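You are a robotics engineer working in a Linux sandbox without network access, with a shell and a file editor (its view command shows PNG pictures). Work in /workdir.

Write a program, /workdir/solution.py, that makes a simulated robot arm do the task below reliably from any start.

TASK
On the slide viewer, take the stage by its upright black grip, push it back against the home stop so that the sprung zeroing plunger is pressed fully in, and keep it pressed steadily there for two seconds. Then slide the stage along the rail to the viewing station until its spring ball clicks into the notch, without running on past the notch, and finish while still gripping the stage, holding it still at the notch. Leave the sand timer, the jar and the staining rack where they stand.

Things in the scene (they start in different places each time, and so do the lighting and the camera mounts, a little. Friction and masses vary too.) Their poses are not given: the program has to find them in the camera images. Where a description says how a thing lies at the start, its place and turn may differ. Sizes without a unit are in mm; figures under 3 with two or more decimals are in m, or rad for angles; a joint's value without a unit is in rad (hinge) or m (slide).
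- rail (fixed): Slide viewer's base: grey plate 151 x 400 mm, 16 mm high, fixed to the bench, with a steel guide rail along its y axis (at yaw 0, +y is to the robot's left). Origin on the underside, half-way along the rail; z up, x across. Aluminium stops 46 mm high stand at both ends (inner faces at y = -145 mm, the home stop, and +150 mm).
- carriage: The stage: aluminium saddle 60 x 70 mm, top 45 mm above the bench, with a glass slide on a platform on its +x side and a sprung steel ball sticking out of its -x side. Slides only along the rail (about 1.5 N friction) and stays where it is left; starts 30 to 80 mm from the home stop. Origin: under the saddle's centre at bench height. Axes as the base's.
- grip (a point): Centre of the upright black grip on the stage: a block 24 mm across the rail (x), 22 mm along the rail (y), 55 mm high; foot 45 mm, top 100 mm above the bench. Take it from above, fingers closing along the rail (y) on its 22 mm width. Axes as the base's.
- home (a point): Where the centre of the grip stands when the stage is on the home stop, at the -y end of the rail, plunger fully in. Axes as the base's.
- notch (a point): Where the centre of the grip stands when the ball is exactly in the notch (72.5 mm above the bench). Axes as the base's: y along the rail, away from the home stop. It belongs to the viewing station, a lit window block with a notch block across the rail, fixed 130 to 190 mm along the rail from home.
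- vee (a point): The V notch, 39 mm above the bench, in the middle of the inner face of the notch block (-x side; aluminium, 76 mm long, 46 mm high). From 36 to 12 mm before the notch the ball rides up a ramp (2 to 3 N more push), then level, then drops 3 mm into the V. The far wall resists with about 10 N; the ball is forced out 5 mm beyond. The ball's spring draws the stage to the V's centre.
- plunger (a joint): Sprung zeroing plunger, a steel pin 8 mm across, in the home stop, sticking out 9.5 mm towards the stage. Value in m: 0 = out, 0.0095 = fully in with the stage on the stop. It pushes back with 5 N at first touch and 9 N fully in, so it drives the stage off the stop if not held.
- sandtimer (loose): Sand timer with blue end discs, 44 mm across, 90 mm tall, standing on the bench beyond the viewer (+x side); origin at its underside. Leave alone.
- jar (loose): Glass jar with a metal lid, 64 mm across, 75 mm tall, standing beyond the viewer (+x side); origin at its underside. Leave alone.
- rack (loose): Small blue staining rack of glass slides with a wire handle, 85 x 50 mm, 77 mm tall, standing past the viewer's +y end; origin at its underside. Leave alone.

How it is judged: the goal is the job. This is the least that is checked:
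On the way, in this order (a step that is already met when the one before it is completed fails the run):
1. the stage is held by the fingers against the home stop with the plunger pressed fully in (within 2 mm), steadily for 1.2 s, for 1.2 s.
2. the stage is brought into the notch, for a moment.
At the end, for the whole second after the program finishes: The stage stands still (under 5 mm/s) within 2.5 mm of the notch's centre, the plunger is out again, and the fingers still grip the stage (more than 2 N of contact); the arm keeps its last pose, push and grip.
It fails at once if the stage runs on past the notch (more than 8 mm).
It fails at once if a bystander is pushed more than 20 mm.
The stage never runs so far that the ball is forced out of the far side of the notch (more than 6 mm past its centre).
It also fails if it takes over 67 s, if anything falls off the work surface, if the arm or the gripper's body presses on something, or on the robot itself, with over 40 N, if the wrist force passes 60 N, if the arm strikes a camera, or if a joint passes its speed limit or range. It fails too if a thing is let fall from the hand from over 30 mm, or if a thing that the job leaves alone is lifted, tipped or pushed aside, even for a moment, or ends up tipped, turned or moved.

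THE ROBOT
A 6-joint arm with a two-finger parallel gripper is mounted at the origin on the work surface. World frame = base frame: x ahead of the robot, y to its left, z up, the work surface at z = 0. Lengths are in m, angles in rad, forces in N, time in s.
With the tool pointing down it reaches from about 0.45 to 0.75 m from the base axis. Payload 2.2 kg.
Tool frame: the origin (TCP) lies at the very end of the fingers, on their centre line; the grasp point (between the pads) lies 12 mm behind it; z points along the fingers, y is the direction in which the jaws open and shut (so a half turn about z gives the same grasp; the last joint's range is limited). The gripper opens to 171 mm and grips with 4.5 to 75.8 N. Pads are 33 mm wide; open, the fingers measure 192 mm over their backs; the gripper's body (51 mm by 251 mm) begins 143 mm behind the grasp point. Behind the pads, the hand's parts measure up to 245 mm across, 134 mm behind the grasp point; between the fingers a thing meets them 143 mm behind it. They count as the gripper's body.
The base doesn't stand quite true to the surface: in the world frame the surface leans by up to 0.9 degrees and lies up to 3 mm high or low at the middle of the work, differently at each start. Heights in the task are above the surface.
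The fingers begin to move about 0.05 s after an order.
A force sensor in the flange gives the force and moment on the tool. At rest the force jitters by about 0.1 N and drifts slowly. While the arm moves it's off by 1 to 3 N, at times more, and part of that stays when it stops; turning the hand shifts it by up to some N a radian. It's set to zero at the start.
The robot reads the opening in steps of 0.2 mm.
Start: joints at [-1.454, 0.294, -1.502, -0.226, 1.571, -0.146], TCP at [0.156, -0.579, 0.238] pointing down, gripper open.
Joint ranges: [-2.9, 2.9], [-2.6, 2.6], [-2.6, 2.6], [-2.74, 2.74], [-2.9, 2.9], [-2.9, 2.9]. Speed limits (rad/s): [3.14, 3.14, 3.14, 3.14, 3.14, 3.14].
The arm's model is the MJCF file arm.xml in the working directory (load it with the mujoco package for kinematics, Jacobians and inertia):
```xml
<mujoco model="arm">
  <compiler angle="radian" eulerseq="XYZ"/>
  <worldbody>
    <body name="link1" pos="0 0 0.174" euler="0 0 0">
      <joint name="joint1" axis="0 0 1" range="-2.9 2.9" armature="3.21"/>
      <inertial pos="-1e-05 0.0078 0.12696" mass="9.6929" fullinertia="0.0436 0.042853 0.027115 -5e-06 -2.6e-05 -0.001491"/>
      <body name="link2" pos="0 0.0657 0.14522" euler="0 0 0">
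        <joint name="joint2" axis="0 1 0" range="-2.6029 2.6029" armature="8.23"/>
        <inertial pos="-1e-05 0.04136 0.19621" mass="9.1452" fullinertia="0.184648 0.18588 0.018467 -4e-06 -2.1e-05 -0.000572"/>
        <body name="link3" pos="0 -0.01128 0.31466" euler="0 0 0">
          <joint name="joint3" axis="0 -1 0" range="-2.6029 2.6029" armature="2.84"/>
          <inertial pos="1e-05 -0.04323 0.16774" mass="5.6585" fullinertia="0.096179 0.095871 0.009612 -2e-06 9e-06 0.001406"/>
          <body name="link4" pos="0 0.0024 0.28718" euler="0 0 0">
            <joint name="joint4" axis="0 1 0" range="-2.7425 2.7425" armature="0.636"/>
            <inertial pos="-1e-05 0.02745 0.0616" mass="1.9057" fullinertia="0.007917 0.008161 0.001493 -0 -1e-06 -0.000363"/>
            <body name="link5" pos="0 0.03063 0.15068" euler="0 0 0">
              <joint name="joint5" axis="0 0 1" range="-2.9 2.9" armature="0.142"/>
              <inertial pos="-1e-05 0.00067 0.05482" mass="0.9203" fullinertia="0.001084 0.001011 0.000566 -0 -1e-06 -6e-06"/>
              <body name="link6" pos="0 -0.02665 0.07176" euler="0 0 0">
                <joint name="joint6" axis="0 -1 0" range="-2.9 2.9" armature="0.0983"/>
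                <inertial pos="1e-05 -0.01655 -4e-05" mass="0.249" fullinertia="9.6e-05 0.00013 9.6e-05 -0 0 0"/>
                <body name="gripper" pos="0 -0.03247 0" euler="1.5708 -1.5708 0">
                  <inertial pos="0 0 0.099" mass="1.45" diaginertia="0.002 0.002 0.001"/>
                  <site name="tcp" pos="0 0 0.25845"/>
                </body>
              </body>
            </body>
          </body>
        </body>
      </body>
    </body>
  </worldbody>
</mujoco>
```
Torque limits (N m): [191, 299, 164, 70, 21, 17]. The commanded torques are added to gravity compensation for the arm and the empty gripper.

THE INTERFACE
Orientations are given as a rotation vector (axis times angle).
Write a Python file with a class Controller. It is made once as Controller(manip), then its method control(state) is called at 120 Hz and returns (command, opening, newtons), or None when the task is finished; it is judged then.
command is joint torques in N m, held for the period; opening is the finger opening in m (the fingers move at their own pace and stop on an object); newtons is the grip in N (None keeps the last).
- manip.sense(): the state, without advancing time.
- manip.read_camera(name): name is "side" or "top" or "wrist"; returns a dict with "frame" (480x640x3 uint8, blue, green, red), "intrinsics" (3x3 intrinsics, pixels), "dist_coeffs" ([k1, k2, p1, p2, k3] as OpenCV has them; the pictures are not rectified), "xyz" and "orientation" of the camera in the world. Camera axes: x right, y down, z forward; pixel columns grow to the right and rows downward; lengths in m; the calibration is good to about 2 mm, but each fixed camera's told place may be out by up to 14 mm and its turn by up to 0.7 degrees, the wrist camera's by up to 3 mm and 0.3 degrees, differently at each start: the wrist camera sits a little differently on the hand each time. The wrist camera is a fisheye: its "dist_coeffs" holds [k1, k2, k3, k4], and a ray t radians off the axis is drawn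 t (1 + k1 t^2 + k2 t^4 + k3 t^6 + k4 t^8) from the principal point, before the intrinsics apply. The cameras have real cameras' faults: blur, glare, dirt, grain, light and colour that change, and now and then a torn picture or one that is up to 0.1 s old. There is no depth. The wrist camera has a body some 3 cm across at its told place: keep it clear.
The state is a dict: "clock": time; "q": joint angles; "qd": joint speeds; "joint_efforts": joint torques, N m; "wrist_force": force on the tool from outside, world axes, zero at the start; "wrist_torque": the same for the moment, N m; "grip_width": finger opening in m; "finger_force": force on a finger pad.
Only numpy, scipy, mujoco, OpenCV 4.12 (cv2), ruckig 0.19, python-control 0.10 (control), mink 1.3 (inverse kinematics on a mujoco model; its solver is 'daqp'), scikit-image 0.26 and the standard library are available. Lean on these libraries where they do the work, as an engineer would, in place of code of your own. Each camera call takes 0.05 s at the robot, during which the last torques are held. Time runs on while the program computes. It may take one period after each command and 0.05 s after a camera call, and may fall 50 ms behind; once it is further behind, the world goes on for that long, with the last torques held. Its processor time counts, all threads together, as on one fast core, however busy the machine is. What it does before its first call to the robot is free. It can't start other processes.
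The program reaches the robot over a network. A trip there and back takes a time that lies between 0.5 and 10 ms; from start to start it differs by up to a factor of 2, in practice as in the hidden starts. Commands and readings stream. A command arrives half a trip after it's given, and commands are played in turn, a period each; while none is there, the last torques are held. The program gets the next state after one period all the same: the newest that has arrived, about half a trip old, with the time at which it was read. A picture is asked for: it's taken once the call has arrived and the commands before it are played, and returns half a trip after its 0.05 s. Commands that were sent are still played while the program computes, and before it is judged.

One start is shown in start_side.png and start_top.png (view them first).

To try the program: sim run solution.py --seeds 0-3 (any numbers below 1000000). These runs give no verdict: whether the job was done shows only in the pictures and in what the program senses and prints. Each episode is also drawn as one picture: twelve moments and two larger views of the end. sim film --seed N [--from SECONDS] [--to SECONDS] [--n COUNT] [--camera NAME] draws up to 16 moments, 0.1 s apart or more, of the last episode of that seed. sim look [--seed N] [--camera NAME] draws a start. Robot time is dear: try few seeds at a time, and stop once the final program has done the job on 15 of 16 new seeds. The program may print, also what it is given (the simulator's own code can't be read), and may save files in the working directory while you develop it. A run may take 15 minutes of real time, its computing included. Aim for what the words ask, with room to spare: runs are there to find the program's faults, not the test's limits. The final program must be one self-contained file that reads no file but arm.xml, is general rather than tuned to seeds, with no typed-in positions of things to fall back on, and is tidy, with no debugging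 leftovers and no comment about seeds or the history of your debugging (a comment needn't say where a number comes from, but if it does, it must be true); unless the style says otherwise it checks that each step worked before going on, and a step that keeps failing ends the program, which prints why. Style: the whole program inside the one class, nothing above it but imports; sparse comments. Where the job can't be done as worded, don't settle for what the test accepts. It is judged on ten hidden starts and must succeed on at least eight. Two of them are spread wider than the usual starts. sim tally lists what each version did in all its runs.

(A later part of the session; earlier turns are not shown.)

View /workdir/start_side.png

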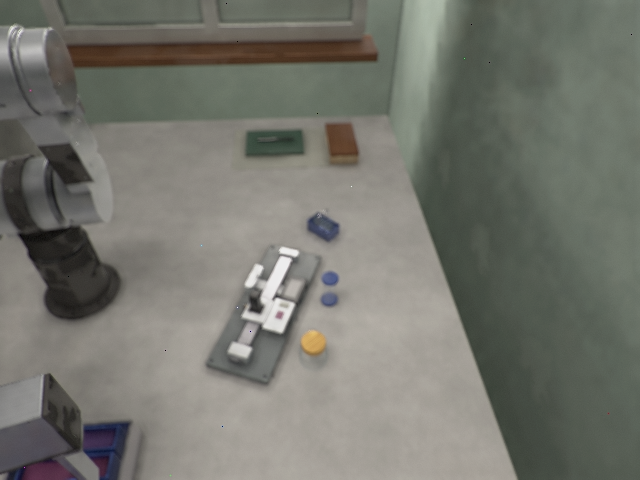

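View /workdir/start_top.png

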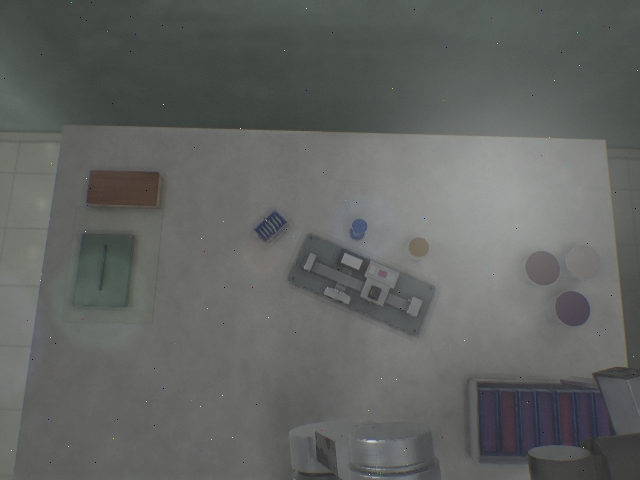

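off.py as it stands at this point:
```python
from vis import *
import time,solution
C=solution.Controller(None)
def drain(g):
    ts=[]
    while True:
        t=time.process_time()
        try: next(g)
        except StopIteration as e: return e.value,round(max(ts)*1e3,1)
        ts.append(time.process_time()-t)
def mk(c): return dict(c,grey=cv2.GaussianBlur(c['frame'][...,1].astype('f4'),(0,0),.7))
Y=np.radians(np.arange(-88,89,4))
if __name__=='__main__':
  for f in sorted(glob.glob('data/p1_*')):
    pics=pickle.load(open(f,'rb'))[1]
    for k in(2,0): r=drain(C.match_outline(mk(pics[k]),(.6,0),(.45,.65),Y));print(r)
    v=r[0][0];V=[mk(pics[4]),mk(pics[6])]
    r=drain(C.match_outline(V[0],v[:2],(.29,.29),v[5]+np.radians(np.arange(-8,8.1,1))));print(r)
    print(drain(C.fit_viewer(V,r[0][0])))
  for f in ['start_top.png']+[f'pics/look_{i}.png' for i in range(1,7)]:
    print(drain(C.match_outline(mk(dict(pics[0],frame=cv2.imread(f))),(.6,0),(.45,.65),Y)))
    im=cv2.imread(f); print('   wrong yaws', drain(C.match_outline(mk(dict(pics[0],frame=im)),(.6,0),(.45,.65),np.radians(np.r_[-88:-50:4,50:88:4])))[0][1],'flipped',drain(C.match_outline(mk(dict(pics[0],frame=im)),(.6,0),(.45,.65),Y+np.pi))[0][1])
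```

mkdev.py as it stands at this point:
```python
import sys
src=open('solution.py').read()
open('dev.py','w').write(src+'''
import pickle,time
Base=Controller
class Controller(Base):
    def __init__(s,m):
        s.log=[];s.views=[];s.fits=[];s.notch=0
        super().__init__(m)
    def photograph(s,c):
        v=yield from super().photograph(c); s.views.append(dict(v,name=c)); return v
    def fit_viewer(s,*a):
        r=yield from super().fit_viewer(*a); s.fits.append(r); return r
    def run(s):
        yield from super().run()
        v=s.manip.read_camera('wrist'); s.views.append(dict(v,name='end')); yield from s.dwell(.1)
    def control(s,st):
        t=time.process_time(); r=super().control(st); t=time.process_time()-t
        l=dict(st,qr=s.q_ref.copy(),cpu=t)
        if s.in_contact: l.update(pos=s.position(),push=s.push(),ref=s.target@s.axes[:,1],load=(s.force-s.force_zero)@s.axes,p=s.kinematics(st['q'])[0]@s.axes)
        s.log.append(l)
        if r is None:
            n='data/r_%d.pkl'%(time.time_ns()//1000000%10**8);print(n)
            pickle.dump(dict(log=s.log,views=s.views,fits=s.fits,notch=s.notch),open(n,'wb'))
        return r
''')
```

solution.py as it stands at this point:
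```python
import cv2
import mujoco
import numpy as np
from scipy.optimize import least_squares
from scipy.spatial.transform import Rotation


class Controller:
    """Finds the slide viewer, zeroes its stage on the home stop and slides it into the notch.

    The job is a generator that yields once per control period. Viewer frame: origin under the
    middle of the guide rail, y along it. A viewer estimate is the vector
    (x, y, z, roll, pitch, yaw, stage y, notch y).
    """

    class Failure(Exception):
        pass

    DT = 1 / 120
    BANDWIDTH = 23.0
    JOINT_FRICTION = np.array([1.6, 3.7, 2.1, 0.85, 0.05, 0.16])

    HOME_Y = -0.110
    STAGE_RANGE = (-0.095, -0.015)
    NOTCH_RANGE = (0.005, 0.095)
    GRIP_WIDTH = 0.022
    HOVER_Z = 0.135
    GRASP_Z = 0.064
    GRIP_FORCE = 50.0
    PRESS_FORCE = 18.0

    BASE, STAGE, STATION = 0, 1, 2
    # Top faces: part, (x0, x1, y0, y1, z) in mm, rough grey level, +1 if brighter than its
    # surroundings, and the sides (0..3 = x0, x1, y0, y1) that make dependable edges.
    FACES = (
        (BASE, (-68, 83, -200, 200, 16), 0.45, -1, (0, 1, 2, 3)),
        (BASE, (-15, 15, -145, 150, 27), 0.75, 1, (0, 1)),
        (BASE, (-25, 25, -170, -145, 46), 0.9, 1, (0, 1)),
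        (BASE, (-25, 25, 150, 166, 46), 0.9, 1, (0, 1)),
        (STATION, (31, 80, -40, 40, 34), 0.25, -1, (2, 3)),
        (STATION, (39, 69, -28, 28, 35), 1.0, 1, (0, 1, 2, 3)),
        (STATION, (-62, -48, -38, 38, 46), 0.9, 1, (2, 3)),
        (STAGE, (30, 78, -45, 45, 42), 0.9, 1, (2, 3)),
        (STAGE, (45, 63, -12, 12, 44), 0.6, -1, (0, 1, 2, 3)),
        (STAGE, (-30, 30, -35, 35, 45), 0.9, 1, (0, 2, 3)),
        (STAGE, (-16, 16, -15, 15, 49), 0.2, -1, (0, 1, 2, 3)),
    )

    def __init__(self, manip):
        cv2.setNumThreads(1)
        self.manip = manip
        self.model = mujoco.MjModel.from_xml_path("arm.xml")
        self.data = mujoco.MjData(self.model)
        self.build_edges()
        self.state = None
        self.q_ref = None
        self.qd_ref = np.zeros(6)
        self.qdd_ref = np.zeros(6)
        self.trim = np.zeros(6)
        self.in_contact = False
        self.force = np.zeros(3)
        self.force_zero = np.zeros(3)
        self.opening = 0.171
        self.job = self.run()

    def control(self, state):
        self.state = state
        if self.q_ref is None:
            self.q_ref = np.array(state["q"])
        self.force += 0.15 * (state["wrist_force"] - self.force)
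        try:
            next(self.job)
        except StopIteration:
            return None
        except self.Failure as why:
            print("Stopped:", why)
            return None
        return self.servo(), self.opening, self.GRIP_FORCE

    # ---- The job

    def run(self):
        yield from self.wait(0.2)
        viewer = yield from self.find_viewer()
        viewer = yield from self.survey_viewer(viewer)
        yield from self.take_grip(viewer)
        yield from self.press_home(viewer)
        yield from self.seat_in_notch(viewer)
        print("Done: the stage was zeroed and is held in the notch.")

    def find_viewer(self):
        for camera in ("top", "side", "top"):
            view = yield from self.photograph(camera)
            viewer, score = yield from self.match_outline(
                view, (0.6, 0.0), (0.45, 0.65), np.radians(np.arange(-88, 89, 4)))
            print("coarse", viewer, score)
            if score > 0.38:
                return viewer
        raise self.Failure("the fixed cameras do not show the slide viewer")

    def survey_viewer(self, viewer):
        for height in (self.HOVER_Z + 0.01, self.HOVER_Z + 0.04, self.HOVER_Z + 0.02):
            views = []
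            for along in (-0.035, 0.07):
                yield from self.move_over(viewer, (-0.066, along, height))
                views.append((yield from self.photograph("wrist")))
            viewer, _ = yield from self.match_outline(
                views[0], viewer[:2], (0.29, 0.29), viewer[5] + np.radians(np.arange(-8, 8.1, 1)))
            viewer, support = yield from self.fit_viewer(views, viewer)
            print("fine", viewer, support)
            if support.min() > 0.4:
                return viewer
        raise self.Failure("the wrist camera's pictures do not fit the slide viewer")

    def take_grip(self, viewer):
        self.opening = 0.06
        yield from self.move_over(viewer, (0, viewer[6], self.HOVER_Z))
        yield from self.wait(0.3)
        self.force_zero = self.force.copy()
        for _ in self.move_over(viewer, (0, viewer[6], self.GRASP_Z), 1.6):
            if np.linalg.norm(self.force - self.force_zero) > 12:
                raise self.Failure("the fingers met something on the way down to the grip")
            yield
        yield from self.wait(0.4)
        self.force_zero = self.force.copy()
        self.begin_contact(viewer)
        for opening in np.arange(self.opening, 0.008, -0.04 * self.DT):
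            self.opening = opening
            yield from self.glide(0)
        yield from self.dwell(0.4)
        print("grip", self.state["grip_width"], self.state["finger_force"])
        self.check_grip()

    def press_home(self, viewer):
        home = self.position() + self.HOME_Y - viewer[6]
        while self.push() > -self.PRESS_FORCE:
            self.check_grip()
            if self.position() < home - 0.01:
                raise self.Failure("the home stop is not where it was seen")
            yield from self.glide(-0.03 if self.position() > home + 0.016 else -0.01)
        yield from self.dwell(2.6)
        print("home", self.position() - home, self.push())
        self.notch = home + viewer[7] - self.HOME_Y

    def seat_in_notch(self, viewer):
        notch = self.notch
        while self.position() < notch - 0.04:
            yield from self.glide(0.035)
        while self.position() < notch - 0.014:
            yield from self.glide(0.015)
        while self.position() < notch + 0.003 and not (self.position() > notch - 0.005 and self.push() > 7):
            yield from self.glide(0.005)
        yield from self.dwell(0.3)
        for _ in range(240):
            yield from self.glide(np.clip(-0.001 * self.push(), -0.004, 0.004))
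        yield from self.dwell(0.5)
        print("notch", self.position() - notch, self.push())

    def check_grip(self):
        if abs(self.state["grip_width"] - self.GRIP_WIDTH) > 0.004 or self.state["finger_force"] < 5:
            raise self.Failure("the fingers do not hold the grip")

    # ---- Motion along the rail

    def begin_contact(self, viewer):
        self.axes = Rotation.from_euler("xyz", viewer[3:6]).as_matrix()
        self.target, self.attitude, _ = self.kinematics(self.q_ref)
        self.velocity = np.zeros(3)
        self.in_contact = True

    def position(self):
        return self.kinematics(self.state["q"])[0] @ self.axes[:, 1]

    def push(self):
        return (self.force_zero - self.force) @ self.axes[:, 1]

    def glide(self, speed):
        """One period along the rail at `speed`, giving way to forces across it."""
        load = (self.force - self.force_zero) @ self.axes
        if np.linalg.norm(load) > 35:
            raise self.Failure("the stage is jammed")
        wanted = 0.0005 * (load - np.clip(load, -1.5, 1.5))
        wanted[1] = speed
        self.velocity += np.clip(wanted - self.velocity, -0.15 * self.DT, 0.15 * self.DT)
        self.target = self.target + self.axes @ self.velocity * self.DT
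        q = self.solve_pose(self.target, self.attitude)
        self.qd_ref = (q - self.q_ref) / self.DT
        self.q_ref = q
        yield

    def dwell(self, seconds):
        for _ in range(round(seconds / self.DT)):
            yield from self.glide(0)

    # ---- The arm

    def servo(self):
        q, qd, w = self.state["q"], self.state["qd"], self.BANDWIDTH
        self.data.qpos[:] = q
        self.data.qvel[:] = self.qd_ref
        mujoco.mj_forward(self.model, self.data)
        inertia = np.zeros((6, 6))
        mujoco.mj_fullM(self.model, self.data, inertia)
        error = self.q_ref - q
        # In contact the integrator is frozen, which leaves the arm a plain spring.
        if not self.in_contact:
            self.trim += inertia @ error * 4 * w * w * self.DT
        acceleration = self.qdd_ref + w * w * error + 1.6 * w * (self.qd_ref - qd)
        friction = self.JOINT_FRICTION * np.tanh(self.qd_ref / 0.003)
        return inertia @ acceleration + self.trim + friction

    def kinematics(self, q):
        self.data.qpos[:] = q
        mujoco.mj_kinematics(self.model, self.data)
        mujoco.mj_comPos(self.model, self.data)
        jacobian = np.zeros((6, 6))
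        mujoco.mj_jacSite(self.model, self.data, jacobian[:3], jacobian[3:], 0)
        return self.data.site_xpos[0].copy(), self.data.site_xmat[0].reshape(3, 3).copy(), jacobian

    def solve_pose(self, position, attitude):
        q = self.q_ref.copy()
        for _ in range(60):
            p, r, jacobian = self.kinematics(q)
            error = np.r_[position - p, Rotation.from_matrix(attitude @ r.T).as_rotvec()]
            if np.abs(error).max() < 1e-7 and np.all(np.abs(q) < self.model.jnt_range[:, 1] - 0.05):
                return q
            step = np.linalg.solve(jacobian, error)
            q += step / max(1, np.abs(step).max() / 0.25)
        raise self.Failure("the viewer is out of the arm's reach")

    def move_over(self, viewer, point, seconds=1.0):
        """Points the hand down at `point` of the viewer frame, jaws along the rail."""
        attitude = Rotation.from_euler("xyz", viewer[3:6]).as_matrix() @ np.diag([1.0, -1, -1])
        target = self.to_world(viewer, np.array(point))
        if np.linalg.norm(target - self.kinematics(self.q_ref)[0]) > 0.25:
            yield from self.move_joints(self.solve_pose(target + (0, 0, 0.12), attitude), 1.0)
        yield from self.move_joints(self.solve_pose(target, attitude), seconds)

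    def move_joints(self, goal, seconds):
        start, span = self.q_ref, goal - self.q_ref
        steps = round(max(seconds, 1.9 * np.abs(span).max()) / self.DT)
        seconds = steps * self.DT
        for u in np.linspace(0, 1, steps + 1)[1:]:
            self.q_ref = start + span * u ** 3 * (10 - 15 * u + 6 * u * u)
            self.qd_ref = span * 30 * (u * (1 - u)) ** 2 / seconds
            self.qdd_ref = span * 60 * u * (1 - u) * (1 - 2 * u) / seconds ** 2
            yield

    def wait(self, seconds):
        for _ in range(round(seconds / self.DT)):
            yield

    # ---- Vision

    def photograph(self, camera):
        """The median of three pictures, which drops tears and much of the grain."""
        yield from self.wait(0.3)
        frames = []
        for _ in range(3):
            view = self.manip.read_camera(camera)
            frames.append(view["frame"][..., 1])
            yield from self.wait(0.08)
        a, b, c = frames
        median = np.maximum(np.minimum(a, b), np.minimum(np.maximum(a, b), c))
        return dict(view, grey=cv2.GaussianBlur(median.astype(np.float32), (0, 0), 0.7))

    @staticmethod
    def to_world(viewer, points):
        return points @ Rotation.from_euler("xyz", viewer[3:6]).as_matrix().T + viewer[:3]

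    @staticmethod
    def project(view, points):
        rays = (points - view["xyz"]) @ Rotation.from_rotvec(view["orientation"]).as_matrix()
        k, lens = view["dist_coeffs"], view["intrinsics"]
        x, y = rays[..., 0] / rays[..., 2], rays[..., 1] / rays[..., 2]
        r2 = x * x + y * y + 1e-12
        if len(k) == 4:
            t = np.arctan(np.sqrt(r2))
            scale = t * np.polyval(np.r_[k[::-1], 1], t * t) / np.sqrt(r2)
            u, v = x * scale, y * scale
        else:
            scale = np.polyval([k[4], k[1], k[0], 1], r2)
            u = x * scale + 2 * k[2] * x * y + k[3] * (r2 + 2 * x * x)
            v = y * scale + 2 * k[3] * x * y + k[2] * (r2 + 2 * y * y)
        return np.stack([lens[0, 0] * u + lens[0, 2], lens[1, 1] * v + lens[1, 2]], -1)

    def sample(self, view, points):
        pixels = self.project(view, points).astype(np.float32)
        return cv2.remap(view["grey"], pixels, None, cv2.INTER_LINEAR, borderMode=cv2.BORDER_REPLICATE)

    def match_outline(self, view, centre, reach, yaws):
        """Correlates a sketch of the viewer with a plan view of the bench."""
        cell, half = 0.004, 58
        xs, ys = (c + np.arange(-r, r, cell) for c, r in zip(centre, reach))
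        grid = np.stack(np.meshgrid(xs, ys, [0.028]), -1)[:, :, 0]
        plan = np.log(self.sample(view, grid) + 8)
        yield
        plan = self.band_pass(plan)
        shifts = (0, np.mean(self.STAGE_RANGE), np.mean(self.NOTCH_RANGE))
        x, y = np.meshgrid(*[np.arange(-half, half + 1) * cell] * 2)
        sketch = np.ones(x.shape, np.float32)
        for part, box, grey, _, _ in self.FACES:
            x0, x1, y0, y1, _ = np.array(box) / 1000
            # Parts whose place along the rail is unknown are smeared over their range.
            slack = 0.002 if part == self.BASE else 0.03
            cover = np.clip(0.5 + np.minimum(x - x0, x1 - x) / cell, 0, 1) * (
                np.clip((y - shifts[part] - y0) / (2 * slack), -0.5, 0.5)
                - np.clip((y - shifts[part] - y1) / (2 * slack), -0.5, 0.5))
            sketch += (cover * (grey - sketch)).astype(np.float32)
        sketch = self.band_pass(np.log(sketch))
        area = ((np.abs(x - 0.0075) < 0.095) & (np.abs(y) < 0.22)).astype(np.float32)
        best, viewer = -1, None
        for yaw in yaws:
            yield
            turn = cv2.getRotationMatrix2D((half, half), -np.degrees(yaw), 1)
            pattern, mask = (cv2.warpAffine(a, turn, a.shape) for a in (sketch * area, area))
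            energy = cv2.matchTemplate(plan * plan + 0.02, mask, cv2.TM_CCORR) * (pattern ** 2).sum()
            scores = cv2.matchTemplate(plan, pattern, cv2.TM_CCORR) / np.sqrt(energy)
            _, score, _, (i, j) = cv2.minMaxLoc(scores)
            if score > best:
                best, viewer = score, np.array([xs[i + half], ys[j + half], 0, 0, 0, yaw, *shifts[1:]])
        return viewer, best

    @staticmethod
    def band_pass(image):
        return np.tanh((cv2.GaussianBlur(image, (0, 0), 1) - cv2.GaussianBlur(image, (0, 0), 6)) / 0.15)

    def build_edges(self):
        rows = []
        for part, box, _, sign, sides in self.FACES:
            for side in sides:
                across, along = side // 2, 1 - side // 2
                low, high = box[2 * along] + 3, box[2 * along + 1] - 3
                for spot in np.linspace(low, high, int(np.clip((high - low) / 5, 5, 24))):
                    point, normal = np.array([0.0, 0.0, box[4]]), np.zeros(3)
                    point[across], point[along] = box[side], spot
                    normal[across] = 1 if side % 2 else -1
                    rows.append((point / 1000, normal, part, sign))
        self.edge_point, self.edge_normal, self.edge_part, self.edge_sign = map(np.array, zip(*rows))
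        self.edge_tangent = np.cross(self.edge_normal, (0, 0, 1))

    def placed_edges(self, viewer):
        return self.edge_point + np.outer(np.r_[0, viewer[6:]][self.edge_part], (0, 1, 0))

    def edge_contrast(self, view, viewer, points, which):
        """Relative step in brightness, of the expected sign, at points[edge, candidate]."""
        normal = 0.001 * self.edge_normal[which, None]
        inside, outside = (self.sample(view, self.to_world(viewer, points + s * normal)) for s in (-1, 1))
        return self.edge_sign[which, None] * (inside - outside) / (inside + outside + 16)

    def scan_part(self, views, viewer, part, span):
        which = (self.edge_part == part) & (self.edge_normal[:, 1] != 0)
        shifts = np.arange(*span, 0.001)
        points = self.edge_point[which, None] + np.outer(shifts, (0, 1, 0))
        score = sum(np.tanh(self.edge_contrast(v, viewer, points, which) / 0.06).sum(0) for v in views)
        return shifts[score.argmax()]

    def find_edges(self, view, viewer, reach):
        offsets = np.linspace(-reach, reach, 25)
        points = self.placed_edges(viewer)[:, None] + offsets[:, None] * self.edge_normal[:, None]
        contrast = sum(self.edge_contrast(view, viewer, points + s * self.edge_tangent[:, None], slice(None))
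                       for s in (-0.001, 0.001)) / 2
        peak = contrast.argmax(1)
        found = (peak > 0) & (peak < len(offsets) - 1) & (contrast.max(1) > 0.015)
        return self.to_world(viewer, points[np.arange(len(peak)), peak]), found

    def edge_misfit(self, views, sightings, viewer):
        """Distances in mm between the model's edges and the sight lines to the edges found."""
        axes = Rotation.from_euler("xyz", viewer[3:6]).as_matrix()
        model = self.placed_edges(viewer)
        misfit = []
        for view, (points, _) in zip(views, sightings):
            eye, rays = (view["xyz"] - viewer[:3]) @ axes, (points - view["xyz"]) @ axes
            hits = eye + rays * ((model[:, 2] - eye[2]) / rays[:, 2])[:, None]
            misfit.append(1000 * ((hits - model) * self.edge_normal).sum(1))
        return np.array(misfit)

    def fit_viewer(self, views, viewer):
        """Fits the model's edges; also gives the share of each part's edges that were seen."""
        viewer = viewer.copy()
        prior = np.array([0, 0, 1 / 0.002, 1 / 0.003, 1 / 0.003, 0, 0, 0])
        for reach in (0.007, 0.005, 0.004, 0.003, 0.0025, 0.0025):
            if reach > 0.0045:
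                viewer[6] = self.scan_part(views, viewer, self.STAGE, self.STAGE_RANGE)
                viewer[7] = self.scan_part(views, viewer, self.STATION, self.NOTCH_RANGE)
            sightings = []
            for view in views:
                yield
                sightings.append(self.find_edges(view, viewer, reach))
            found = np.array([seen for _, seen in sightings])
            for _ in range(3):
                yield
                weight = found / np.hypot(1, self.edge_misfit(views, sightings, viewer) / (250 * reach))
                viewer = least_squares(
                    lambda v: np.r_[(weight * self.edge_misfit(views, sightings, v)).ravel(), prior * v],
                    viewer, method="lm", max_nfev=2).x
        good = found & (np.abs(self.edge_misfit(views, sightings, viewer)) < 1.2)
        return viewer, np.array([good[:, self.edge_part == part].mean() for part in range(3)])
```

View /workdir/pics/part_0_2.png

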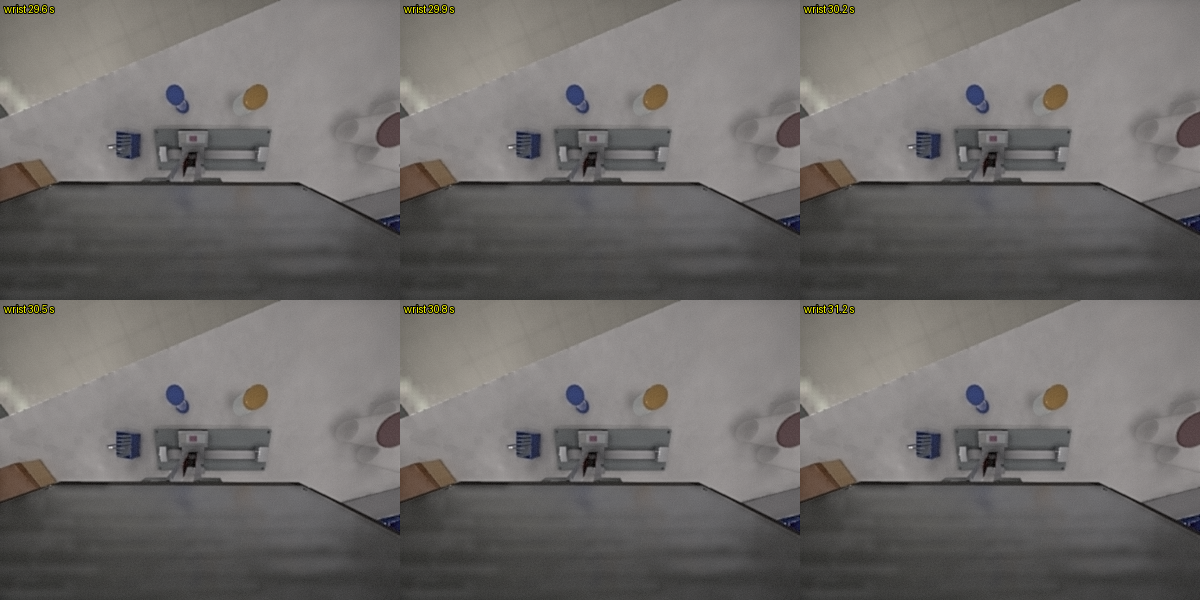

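```bash
cd /workdir; sim film --seed 1 --from 8.0 --to 9.1 --n 12 --camera wrist; ls -t pics | head -3; python -c "
import cv2,numpy as np,glob,os
for f,cols in((max(glob.glob('pics/part*'),key=os.path.getmtime),None),('pics/part_0_2.png',None)):
  im=cv2.imread(f,0);print(f,im.shape);h,w=300,400
  T=[im[r:r+h,c:c+w].astype('f4') for r in range(0,im.shape[0],h) for c in range(0,im.shape[1],w)]
  m=np.zeros((h,w),'u1');m[30:165,40:360]=1
  for t in T:
    W=cv2.findTransformECC(T[0],t,np.eye(2,3,dtype='f4'),cv2.MOTION_AFFINE,(3,60,1e-6),m,3)[1];print(np.round(W@[200,130,1]-[200,130],2),np.round(W[0,0],4))
"
```

```text
picture: /workdir/pics/part_1_1.png
part_1_1.png
part_0_2.png
film_8_2.png
pics/part_1_1.png (675, 1200)
[0. 0.] 1.0
[-17.27  18.42] 1.0279
[-17.89  28.61] 1.3494
[-1.84 54.98] 0.8335
[54.14 72.47] 0.9702
[-14.6   54.19] 1.6511
Traceback (most recent call last):
  File "<string>", line 8, in <module>
    W=cv2.findTransformECC(T[0],t,np.eye(2,3,dtype='f4'),cv2.MOTION_AFFINE,(3,60,1e-6),m,3)[1];print(np.round(W@[200,130,1]-[200,130],2),np.round(W[0,0],4))
      ~~~~~~~~~~~~~~~~~~~~^^^^^^^^^^^^^^^^^^^^^^^^^^^^^^^^^^^^^^^^^^^^^^^^^^^^^^^^^^^^^^^^^
cv2.error: OpenCV(4.12.0) /io/opencv/modules/core/src/arithm.cpp:662: error: (-209:Sizes of input arguments do not match) The operation is neither 'array op array' (where arrays have the same size and the same number of channels), nor 'array op scalar', nor 'scalar op array' in function 'arithm_op'
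```

```bash
cd /workdir; cat > sh.py <<'E'
import cv2,numpy as np,sys
f,cols=sys.argv[1],int(sys.argv[2])
im=cv2.imread(f,0);w=1200//cols;h=w*3//4
T=[im[r:r+h,c:c+w].astype('f4') for r in range(0,im.shape[0],h) for c in range(0,im.shape[1],w)]
m=np.zeros((h,w),'u1');m[h//8:int(h*.48),w//4:3*w//4]=1
for t in T:
    W=cv2.findTransformECC(T[0],t,np.eye(2,3,dtype='f4'),cv2.MOTION_AFFINE,(3,60,1e-6),m,3)[1];c=np.array([w/2,h*.4,1]);print(np.round(W@c-c[:2],2),np.round(W[0,0],4))
E
python sh.py pics/part_1_1.png 4; echo; python sh.py pics/part_0_2.png 3
```

```text
[-0.  0.] 1.0
[ 0.   -0.01] 0.9997
[-0.01 -0.55] 1.0041
[ 1.03 -0.66] 1.0741
[ 1.31 -0.01] 1.0592
[ 0.63 -2.5 ] 1.0466
[ 2.34 -7.43] 1.1325
[ 0.03 -7.61] 1.0434
[1.1  0.14] 1.083
[1.96 0.05] 1.061
[-0.13 -1.78] 1.0704
[1.93 0.68] 1.0473

[-0.  0.] 1.0
[ 0.02 -0.01] 1.0
[0.02 0.01] 1.0003
[0.02 0.  ] 1.0003
[0.02 0.  ] 1.0003
[0.02 0.  ] 1.0
```

View /workdir/pics/part_1_1.png

```bash
cd /workdir; cat > sag.py <<'E'
from off import *
import mujoco
for f in sorted(glob.glob('data/r_*')):
    d=pickle.load(open(f,'rb'));q=d['log'][-1]['q'];v=d['fits'][-1][0]
    C.data.qpos[:]=q;C.data.qvel[:]=0;mujoco.mj_forward(C.model,C.data);g=C.data.qfrc_bias.copy()
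    p,R,J=C.kinematics(q);A=Rot.from_euler('z',v[5]).as_matrix()
    F=np.linalg.solve(J.T,-g);K=np.array([5300,5300,2600,1100,500,500.]);dx=J@(-g/K)
    Cm=J@np.diag(1/K)@J.T
    print(f,g,'clamped',F[:3]@A,F[3:]@A,'free sag',dx[:3]@A*1e3,'pinned',np.linalg.solve(Cm[:3,:3],dx[:3])@A)
E
python sag.py
```

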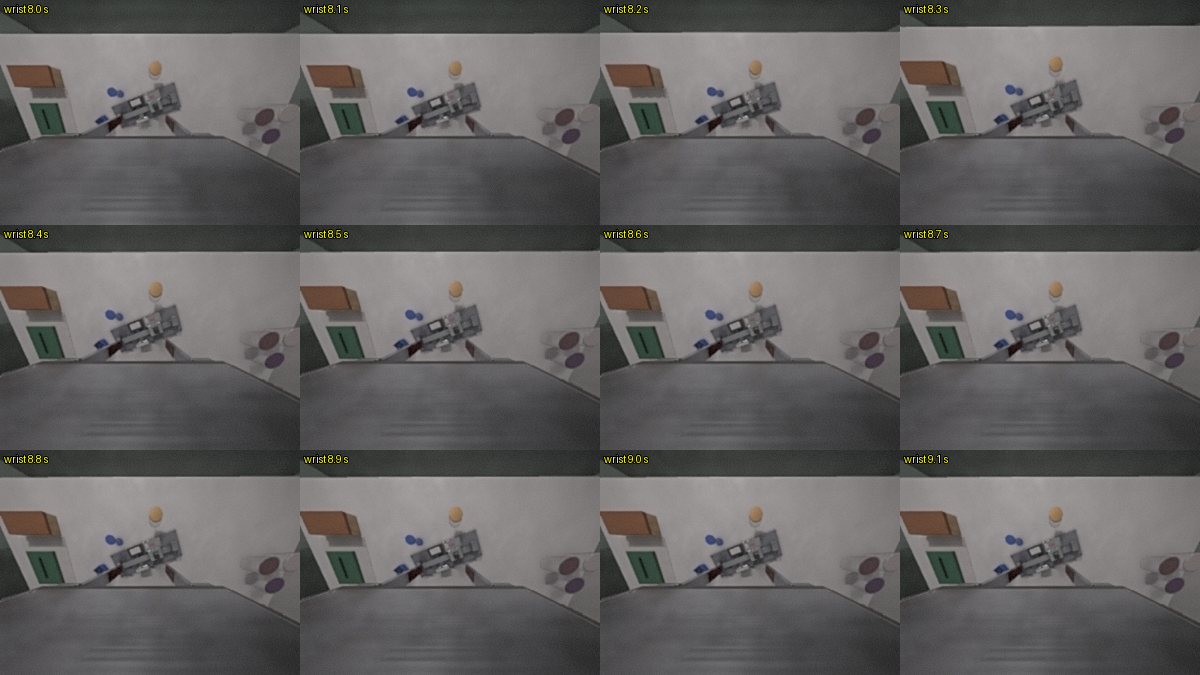

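```text
data/r_15036653.pkl [  0.     -51.978   22.9041  -6.7198   0.0195   0.    ] clamped [  33.845     8.8081 -108.8515] [-0.6379 -6.7155 -0.0582] free sag [ -8.9328  -0.9787 -11.271 ] pinned [  46.8252    7.4924 -104.0398]
data/r_15037272.pkl [  0.     -33.6639  18.5432  -6.7205   0.0068   0.    ] clamped [  17.2191    1.2374 -103.5211] [ -2.2137 -10.8351  -0.0349] free sag [-7.5274  0.8782 -7.0666] pinned [ 30.7573  -2.4074 -86.117 ]
```

```bash
cd /workdir; python - <<'E'
s=open('solution.py').read()
a=s.index('    def run(self):');b=s.index('    # ---- Motion along the rail')
s=s[:a]+'''    def run(self):
        yield from self.wait(0.2)
        viewer = yield from self.find_viewer()
        for _ in range(self.TRIES):
            viewer = yield from self.survey_viewer(viewer)
            if (yield from self.take_grip(viewer)):
                break
            yield from self.let_go(viewer)
        else:
            raise self.Failure("the fingers could not take the grip")
        home = yield from self.press_home(self.position() + self.HOME_Y - viewer[6])
        yield from self.seat_in_notch(home + viewer[7] - self.HOME_Y)
        print("Done: the stage was zeroed and is held in the notch.")

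    def find_viewer(self):
        for camera in ("top", "side", "top"):
            view = yield from self.photograph(camera)
            viewer, score = yield from self.match_outline(
                view, (0.6, 0.0), (0.5, 0.7), np.radians(np.arange(-88, 89, 4)))
            if score > 0.38:
                return viewer
        raise self.Failure("the fixed cameras do not show the slide viewer")

    def survey_viewer(self, viewer):
        for lift in (0.01, 0.04, 0.02):
            views = []
            for along in (0.06, -0.05):
                yield from self.move_over(viewer, (self.LOOK_X, along, self.HOVER_Z + lift))
                views.append((yield from self.photograph("wrist")))
            viewer, _ = yield from self.match_outline(
                views[1], viewer[:2], (0.29, 0.29), viewer[5] + np.radians(np.arange(-8, 9)))
            fitted, support = yield from self.fit_viewer(views, viewer)
            if support.min() > 0.35 and abs(fitted[2]) < 0.012:
                return fitted
        raise self.Failure("the wrist camera's pictures do not fit the slide viewer")

    def take_grip(self, viewer):
        self.opening = self.APPROACH_OPENING
        yield from self.move_over(viewer, (0, viewer[6], self.HOVER_Z))
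        yield from self.wait(0.3)
        self.force_zero = self.force.copy()
        for _ in self.move_over(viewer, (0, viewer[6], self.GRASP_Z), 1.6):
            if np.linalg.norm(self.force - self.force_zero) > 12:
                return False
            yield
        yield from self.wait(0.4)
        self.force_zero = self.force.copy()
        self.begin_contact(viewer)
        for opening in np.arange(self.opening, 0.008, -0.04 * self.DT):
            self.opening = opening
            yield from self.glide(0)
        yield from self.dwell(0.4)
        return self.holding()

    def let_go(self, viewer):
        self.in_contact = False
        self.qd_ref = self.qdd_ref = np.zeros(6)
        self.opening = self.APPROACH_OPENING
        yield from self.wait(0.4)
        yield from self.move_over(viewer, (0, viewer[6], self.HOVER_Z))
        self.opening = self.FULL_OPENING

    def press_home(self, expected):
        """Presses well above the plunger's force, holds, and gives the stop's position."""
        for _ in range(self.TRIES):
            while self.push() > -self.PRESS_FORCE:
                if self.position() < expected - 0.012:
                    raise self.Failure("the home stop is not where it was seen")
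                yield from self.slide(-0.03 if self.position() > expected + 0.02 else -0.01)
            yield from self.dwell(0.3)
            record = []
            for _ in range(round(self.PRESS_SECONDS / self.DT)):
                record.append((self.position(), -self.push()))
                yield from self.slide(0)
            places, pushes = np.array(record).T
            if np.ptp(places) < 0.0005 and pushes.min() > 14 and abs(places[-1] - expected) < 0.008:
                return places[-1]
            yield from self.slide_to(self.position() + 0.012, 0.012)
        raise self.Failure("the stage would not stay pressed against the home stop")

    def seat_in_notch(self, expected):
        yield from self.slide_to(self.position() + 0.004, 0.012)
        yield from self.slide_to(expected - 0.04, 0.035)
        for _ in range(self.TRIES):
            yield from self.slide_to(expected - 0.016, 0.015)
            if (yield from self.feel_for_notch(expected)):
                yield from self.relax()
                if abs(self.position() - expected) < 0.004:
                    return
        raise self.Failure("the ball did not click into the notch")

    def feel_for_notch(self, expected):
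        """Creeps on until the push collapses (the ball drops) and climbs again (the far wall)."""
        peak, dip = -np.inf, np.inf
        while self.position() < expected + 0.004:
            push = self.push()
            peak = max(peak, push)
            if push < peak - self.CLICK_DROP:
                dip = min(dip, push)
            if push > dip + self.WALL_RISE:
                return True
            if push > self.PUSH_LIMIT and self.position() > expected - 0.005:
                break
            yield from self.slide(0.005)
        return False

    def relax(self):
        """Takes the push off, so that the ball centres the stage in the V."""
        for _ in range(round(1.5 / self.DT)):
            yield from self.slide(np.clip(-0.001 * self.push(), -0.003, 0.003))
        yield from self.dwell(0.5)

    def holding(self):
        return abs(self.state["grip_width"] - self.GRIP_WIDTH) < 0.004 and self.state["finger_force"] > 10

'''+s[b:]
s=s.replace('''    def dwell(self''','''    def slide(self, speed):
        if not self.holding():
            raise self.Failure("the grip slipped from the fingers")
        yield from self.glide(speed)

    def slide_to(self, place, speed):
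        direction = np.sign(place - self.position())
        while direction * (place - self.position()) > 0:
            yield from self.slide(direction * speed)

    def dwell(self''')
s=s.replace('''    HOVER_Z = 0.135
''','''    LOOK_X = -0.066  # puts the wrist camera over the rail
    HOVER_Z = 0.135
''').replace('''    GRIP_FORCE = 50.0
    PRESS_FORCE = 18.0
''','''    FULL_OPENING = 0.171
    APPROACH_OPENING = 0.06
    GRIP_FORCE = 50.0
    PRESS_FORCE = 18.0
    PRESS_SECONDS = 2.4
    CLICK_DROP = 5.0
    WALL_RISE = 6.0
    PUSH_LIMIT = 7.5
    TRIES = 3
''').replace("self.opening = 0.171","self.opening = self.FULL_OPENING")
s=s.replace("(-25, 25, -170, -145, 46)","(-20, 29, -170, -145, 46)").replace("(-25, 25, 150, 166, 46)","(-20, 29, 150, 166, 46)").replace("(-16, 16, -15, 15, 49), 0.2, -1, (0, 1, 2, 3)","(-14, 13, -15, 15, 49), 0.2, -1, (1, 2, 3)")
open('solution.py','w').write(s)
s=open('mkdev.py').read()
s=s.replace("s.fits.append(r); return r","s.fits.append(r); print('fit',r[0].round(4),r[1].round(2)); return r").replace("    def run(s):","""    def match_outline(s,*a):
        r=yield from super().match_outline(*a); print('match %.2f'%r[1]); return r
    def press_home(s,e):
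        r=yield from super().press_home(e); print('home err %.1f mm'%((r-e)*1e3)); return r
    def seat_in_notch(s,e):
        s.notch=e; yield from super().seat_in_notch(e); print('notch err %.1f mm'%((s.position()-e)*1e3))
    def run(s):""").replace("import pickle,time","import pickle,time\nnp.set_printoptions(suppress=True,linewidth=150)")
open('mkdev.py','w').write(s)
E
python mkdev.py
cat > scan.py <<'E'
from off import *
import subprocess,os
c=pickle.load(open(sorted(glob.glob('data/p1_*'))[0],'rb'))[1][0]
for s in range(10,50):
    f=subprocess.run(f'sim look --seed {s} --camera top',shell=True,capture_output=True,text=True).stdout.split()[-1]
    (v,sc),_=drain(C.match_outline(mk(dict(c,frame=cv2.imread(f))),(.6,0),(.5,.7),Y));os.rename(f,f'data/top_{s}.png')
    n=C.to_world(v,np.array([0,.05,0]));print(s,v[[0,1,5]],'%.2f'%sc,'r %.2f skew %.0f'%(np.hypot(*n[:2]),np.degrees(v[5]-np.arctan2(n[1]-.07,n[0]))))
E
python scan.py
```

```text
10 [ 0.716  -0.056  -0.3491] 0.59 r 0.73 skew -14
11 [ 0.508  -0.036  -0.4887] 0.61 r 0.53 skew -21
12 [ 0.632   0.     -0.1396] 0.29 r 0.64 skew -6
13 [ 0.604   0.144  -0.2094] 0.48 r 0.64 skew -23
14 [0.576  0.02   0.2094] 0.49 r 0.57 skew 12
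15 [ 0.696   0.112  -0.4189] 0.59 r 0.73 skew -31
16 [ 0.5    -0.108  -0.2793] 0.42 r 0.52 skew -2
17 [ 0.572   0.008  -0.1396] 0.54 r 0.58 skew -7
18 [ 0.536   0.052  -0.4189] 0.58 r 0.56 skew -27
19 [ 0.532   0.18   -0.3491] 0.62 r 0.59 skew -36
20 [ 0.536 -0.036  0.   ] 0.67 r 0.54 skew 6
21 [ 0.452  -0.032  -0.2094] 0.63 r 0.46 skew -5
22 [ 0.54  -0.044  0.   ] 0.43 r 0.54 skew 7
23 [ 0.68    0.136  -0.3491] 0.58 r 0.72 skew -29
24 [ 0.496  -0.136  -0.0698] 0.67 r 0.51 skew 13
25 [ 0.556  -0.116  -0.1396] 0.37 r 0.57 skew 6
26 [0.66   0.04   0.0698] 0.62 r 0.66 skew 2
27 [ 0.552   0.016  -0.2094] 0.70 r 0.57 skew -11
28 [ 0.584  -0.02   -0.4887] 0.66 r 0.61 skew -24
29 [ 0.46    0.044  -0.2094] 0.64 r 0.48 skew -15
30 [ 0.632  -0.028   0.0698] 0.40 r 0.63 skew 8
31 [ 0.6    -0.04    0.0698] 0.48 r 0.60 skew 10
32 [ 0.54    0.104  -0.1396] 0.50 r 0.57 skew -17
33 [ 0.524   0.112  -0.2793] 0.51 r 0.56 skew -26
34 [0.544  0.036  0.1396] 0.67 r 0.54 skew 6
35 [0.492  0.08   0.2793] 0.41 r 0.50 skew 9
36 [ 0.52    0.016  -0.1396] 0.67 r 0.53 skew -8
37 [ 0.52   -0.1     0.1396] 0.52 r 0.52 skew 21
38 [ 0.488  -0.16    0.0698] 0.39 r 0.50 skew 24
39 [ 0.536   0.088  -0.1396] 0.59 r 0.56 skew -15
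40 [ 0.572   0.004  -0.4189] 0.67 r 0.59 skew -22
41 [0.532  0.168  0.2094] 0.50 r 0.56 skew -4
42 [ 0.444   0.312  -0.9076] 0.30 r 0.59 skew -81
43 [ 0.472  -0.036   0.2094] 0.52 r 0.46 skew 19
44 [ 0.532  -0.124   0.4189] 0.66 r 0.52 skew 40
45 [ 0.524  -0.08    0.1396] 0.55 r 0.52 skew 19
46 [ 0.532  -0.06    0.0698] 0.65 r 0.53 skew 13
47 [ 0.492   0.116  -0.3491] 0.62 r 0.53 skew -30
48 [ 0.54   -0.004   0.0698] 0.57 r 0.54 skew 7
49 [0.452 0.108 0.   ] 0.63 r 0.48 skew -11
```

```bash
cd /workdir; python -c "
import cv2,numpy as np
I=[cv2.imread(f'data/top_{i}.png') for i in (12,42,25,38,30,35)]
cv2.imwrite('m.png',np.vstack([np.hstack(I[0:3]),np.hstack(I[3:6])]))"
```

View /workdir/m.png

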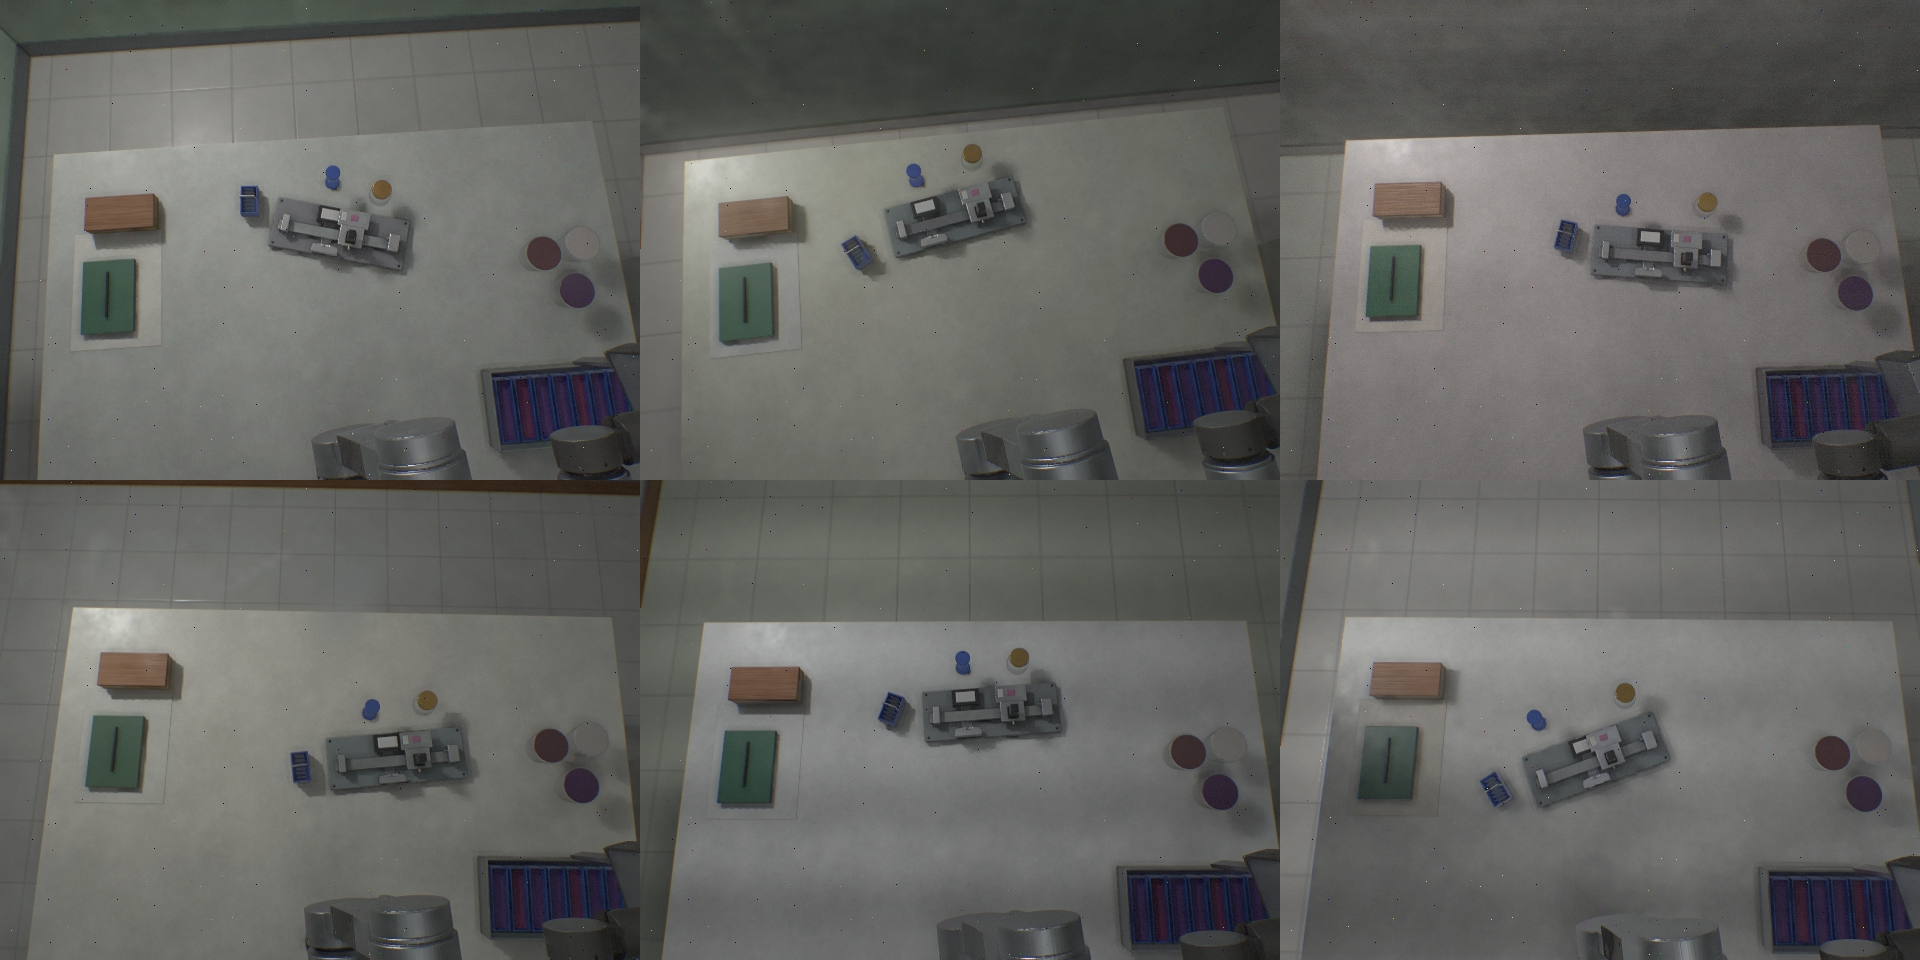

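```bash
cd /workdir; python - <<'E'
s=open('solution.py').read()
a=s.index('    def match_outline(');b=s.index('    def build_edges')
s=s[:a]+'''    @staticmethod
    def band_pass(image):
        return np.tanh((cv2.GaussianBlur(image, (0, 0), 0.8) - cv2.GaussianBlur(image, (0, 0), 5)) / 0.2)

    def build_sketches(self):
        """Plan views of the base alone, and of what the stage and the station add at mid-range."""
        x, y = np.meshgrid(np.arange(-25, 26) * self.CELL, np.arange(-55, 56) * self.CELL)
        sketches = []
        for shown in (self.BASE, self.STAGE, self.STATION):
            sketch = np.ones(x.shape)
            for part, box, grey, _, _ in self.FACES:
                if part in (self.BASE, shown):
                    x0, x1, y0, y1, _ = np.array(box) / 1000
                    along = y - np.mean(self.TRAVEL[part])
                    depth = np.min([x - x0, x1 - x, along - y0, y1 - along], 0)
                    sketch += np.clip(0.5 + depth / self.CELL, 0, 1) * (grey - sketch)
            sketches.append(self.band_pass(np.log(sketch).astype(np.float32)))
        self.sketches = [sketches[0], sketches[1] - sketches[0], sketches[2] - sketches[0]]

    def match_outline(self, view, centre, reach, yaws):
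        """Correlates the sketches with a plan view of the bench, each part free along the rail."""
        half = round((reach + 0.22) / self.CELL)
        steps = np.arange(-half, half + 1) * self.CELL
        grid = np.stack(np.meshgrid(centre[0] + steps, centre[1] + steps, [0.03]), -1)[:, :, 0]
        plan = np.log(self.sample(view, grid) + 8)
        yield
        plan = self.band_pass(plan)
        rows, columns = self.sketches[0].shape
        norm = np.linalg.norm(sum(self.sketches))
        best, viewer = -np.inf, None
        for yaw in yaws:
            turned = cv2.warpAffine(plan, cv2.getRotationMatrix2D((half, half), np.degrees(yaw), 1), plan.shape)
            scores = 0
            for sketch, travel in zip(self.sketches, self.TRAVEL):
                yield
                slack = np.ones((2 * round(np.ptp(travel) / self.CELL / 2) + 1, 1), np.uint8)
                scores += cv2.dilate(cv2.matchTemplate(turned, sketch, cv2.TM_CCORR), slack)
            energy = cv2.boxFilter(turned ** 2 + 0.02, -1, (columns, rows), anchor=(0, 0), normalize=False)
            scores /= norm * np.sqrt(energy[:scores.shape[0], :scores.shape[1]])
            _, score, _, (i, j) = cv2.minMaxLoc(scores)
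            if score > best:
                offset = Rotation.from_euler("z", yaw).apply([steps[i + columns // 2], steps[j + rows // 2], 0])
                best, viewer = score, np.r_[centre + offset[:2], 0, 0, 0, yaw, np.mean(self.TRAVEL[1:], 1)]
        return viewer, best

'''+s[b:]
s=s.replace('''    STAGE_RANGE = (-0.095, -0.015)
    NOTCH_RANGE = (0.005, 0.095)
''','').replace('''    # Top faces''','''    TRAVEL = ((0.0, 0.0), (-0.1, -0.012), (0.004, 0.1))  # where along the rail each part is sought
    CELL = 0.004
    # Top faces''').replace("        self.build_edges()\n","        self.build_sketches()\n        self.build_edges()\n")
s=s.replace("view, (0.6, 0.0), (0.5, 0.7), np","view, (0.6, 0.0), 0.4, np").replace("viewer[:2], (0.29, 0.29), viewer","viewer[:2], 0.06, viewer")
s=s.replace("part, span):","part):").replace("np.arange(*span, 0.001)","np.arange(*self.TRAVEL[part], 0.001)").replace(", self.STAGE_RANGE)",")").replace(", self.NOTCH_RANGE)",")")
s=s.replace('''        return self.to_world(viewer, points[np.arange(len(peak)), peak]), found
''','''        return self.to_world(viewer, points[np.arange(len(peak)), peak]), found & self.exposed(viewer)
''').replace('''    def edge_contrast(''','''    def exposed(self, viewer):
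        """Which edges lie clear of the stage's saddle and platform."""
        x, y, _ = self.placed_edges(viewer).T
        return (self.edge_part == self.STAGE) | (x < -0.035) | (np.abs(y - viewer[6]) > 0.05)

    def edge_contrast(''').replace('''        return viewer, np.array([good[:, self.edge_part == part].mean() for part in range(3)])''','''        exposed = self.exposed(viewer)
        return viewer, np.array([good[:, exposed & (self.edge_part == part)].mean() for part in range(3)])''')
open('solution.py','w').write(s)
E
cat > scan2.py <<'E'
from off import *
c=pickle.load(open(sorted(glob.glob('data/p1_*'))[0],'rb'))[1][0]
for s in range(10,50):
    im=mk(dict(c,frame=cv2.imread(f'data/top_{s}.png')))
    (v,sc),t=drain(C.match_outline(im,(.6,0),.4,Y))
    (_,s2),_=drain(C.match_outline(im,(.6,0),.4,Y[np.abs(Y-v[5])>.3]))
    print(s,v[[0,1,5]],'%.2f next %.2f'%(sc,s2),t)
for f in sorted(glob.glob('data/p1_*')):
    pics=pickle.load(open(f,'rb'))[1]
    for k in(2,0,3): print(drain(C.match_outline(mk(pics[k]),(.6,0),.4,Y)))
E
OMP_NUM_THREADS=1 python scan2.py
```

```text
10 [ 0.7162 -0.0551 -0.3491] 0.70 next 0.34 9.7
11 [ 0.5078 -0.0371 -0.4887] 0.74 next 0.33 5.2
12 [ 0.6251  0.0028 -0.2094] 0.41 next 0.32 5.1
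13 [ 0.6001  0.1349 -0.2094] 0.63 next 0.31 6.4
14 [0.5754 0.0193 0.2094] 0.56 next 0.31 6.1
15 [ 0.6988  0.1137 -0.4189] 0.64 next 0.30 5.3
16 [ 0.5032 -0.1054 -0.2793] 0.55 next 0.35 5.2
17 [ 0.5734  0.0118 -0.1396] 0.65 next 0.33 6.2
18 [ 0.5367  0.0545 -0.4189] 0.66 next 0.37 4.9
19 [ 0.529   0.1791 -0.3491] 0.68 next 0.29 5.0
20 [ 0.536 -0.036  0.   ] 0.74 next 0.34 4.9
21 [ 0.4537 -0.0343 -0.2094] 0.76 next 0.34 5.0
22 [ 0.54 -0.04  0.  ] 0.60 next 0.29 5.2
23 [ 0.6783  0.1333 -0.3491] 0.69 next 0.33 4.7
24 [ 0.4942 -0.137  -0.0698] 0.71 next 0.31 5.4
25 [ 0.5561 -0.111  -0.1396] 0.49 next 0.32 4.7
26 [0.6613 0.0404 0.0698] 0.68 next 0.33 5.9
27 [ 0.55    0.0147 -0.2094] 0.74 next 0.31 5.0
28 [ 0.5852 -0.0193 -0.4887] 0.72 next 0.29 5.1
29 [ 0.4633  0.0495 -0.2094] 0.78 next 0.32 4.9
30 [ 0.628 -0.028  0.   ] 0.48 next 0.30 4.9
31 [ 0.6028 -0.0399  0.0698] 0.59 next 0.29 5.1
32 [ 0.537   0.0977 -0.1396] 0.63 next 0.34 5.2
33 [ 0.5243  0.1133 -0.2793] 0.61 next 0.34 4.8
34 [0.5424 0.0363 0.1396] 0.74 next 0.32 4.9
35 [0.4944 0.0779 0.2793] 0.53 next 0.30 4.9
36 [ 0.5219  0.0191 -0.1396] 0.73 next 0.34 6.2
37 [ 0.5206 -0.096   0.1396] 0.63 next 0.32 5.0
38 [ 0.4866 -0.1563  0.0698] 0.50 next 0.30 5.1
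39 [ 0.5353  0.0858 -0.1396] 0.67 next 0.29 5.1
40 [ 0.5695  0.0004 -0.4189] 0.76 next 0.41 4.7
41 [0.5304 0.1733 0.2094] 0.58 next 0.31 4.8
42 [0.6823 0.0747 0.2094] 0.42 next 0.31 5.0
43 [ 0.4717 -0.0314  0.2094] 0.64 next 0.30 5.4
44 [ 0.5318 -0.1223  0.4189] 0.68 next 0.38 4.9
45 [ 0.5223 -0.0796  0.1396] 0.63 next 0.34 5.1
46 [ 0.5321 -0.0609  0.0698] 0.73 next 0.33 5.3
47 [ 0.4944  0.1193 -0.3491] 0.69 next 0.33 4.9
48 [ 0.5404 -0.0082  0.0698] 0.64 next 0.28 4.8
49 [0.452 0.112 0.   ] 0.73 next 0.31 4.8
((array([ 0.5771,  0.0044,  0.    ,  0.    ,  0.    ,  0.3491, -0.056 ,  0.052 ]), 0.5414073467254639), 7.1)
((array([ 0.5579,  0.0571,  0.    ,  0.    ,  0.    ,  0.3491, -0.056 ,  0.052 ]), 0.6400949358940125), 4.9)
((array([ 0.5699,  0.0359,  0.    ,  0.    ,  0.    ,  0.3491, -0.056 ,  0.052 ]), 0.6225917339324951), 5.2)
((array([ 0.6133, -0.1155,  0.    ,  0.    ,  0.    , -0.3491, -0.056 ,  0.052 ]), 0.5244356393814087), 5.9)
((array([ 0.6225, -0.1018,  0.    ,  0.    ,  0.    , -0.3491, -0.056 ,  0.052 ]), 0.6668442487716675), 5.6)
((array([ 0.6048, -0.1039,  0.    ,  0.    ,  0.    , -0.3491, -0.056 ,  0.052 ]), 0.606854259967804), 5.7)
```

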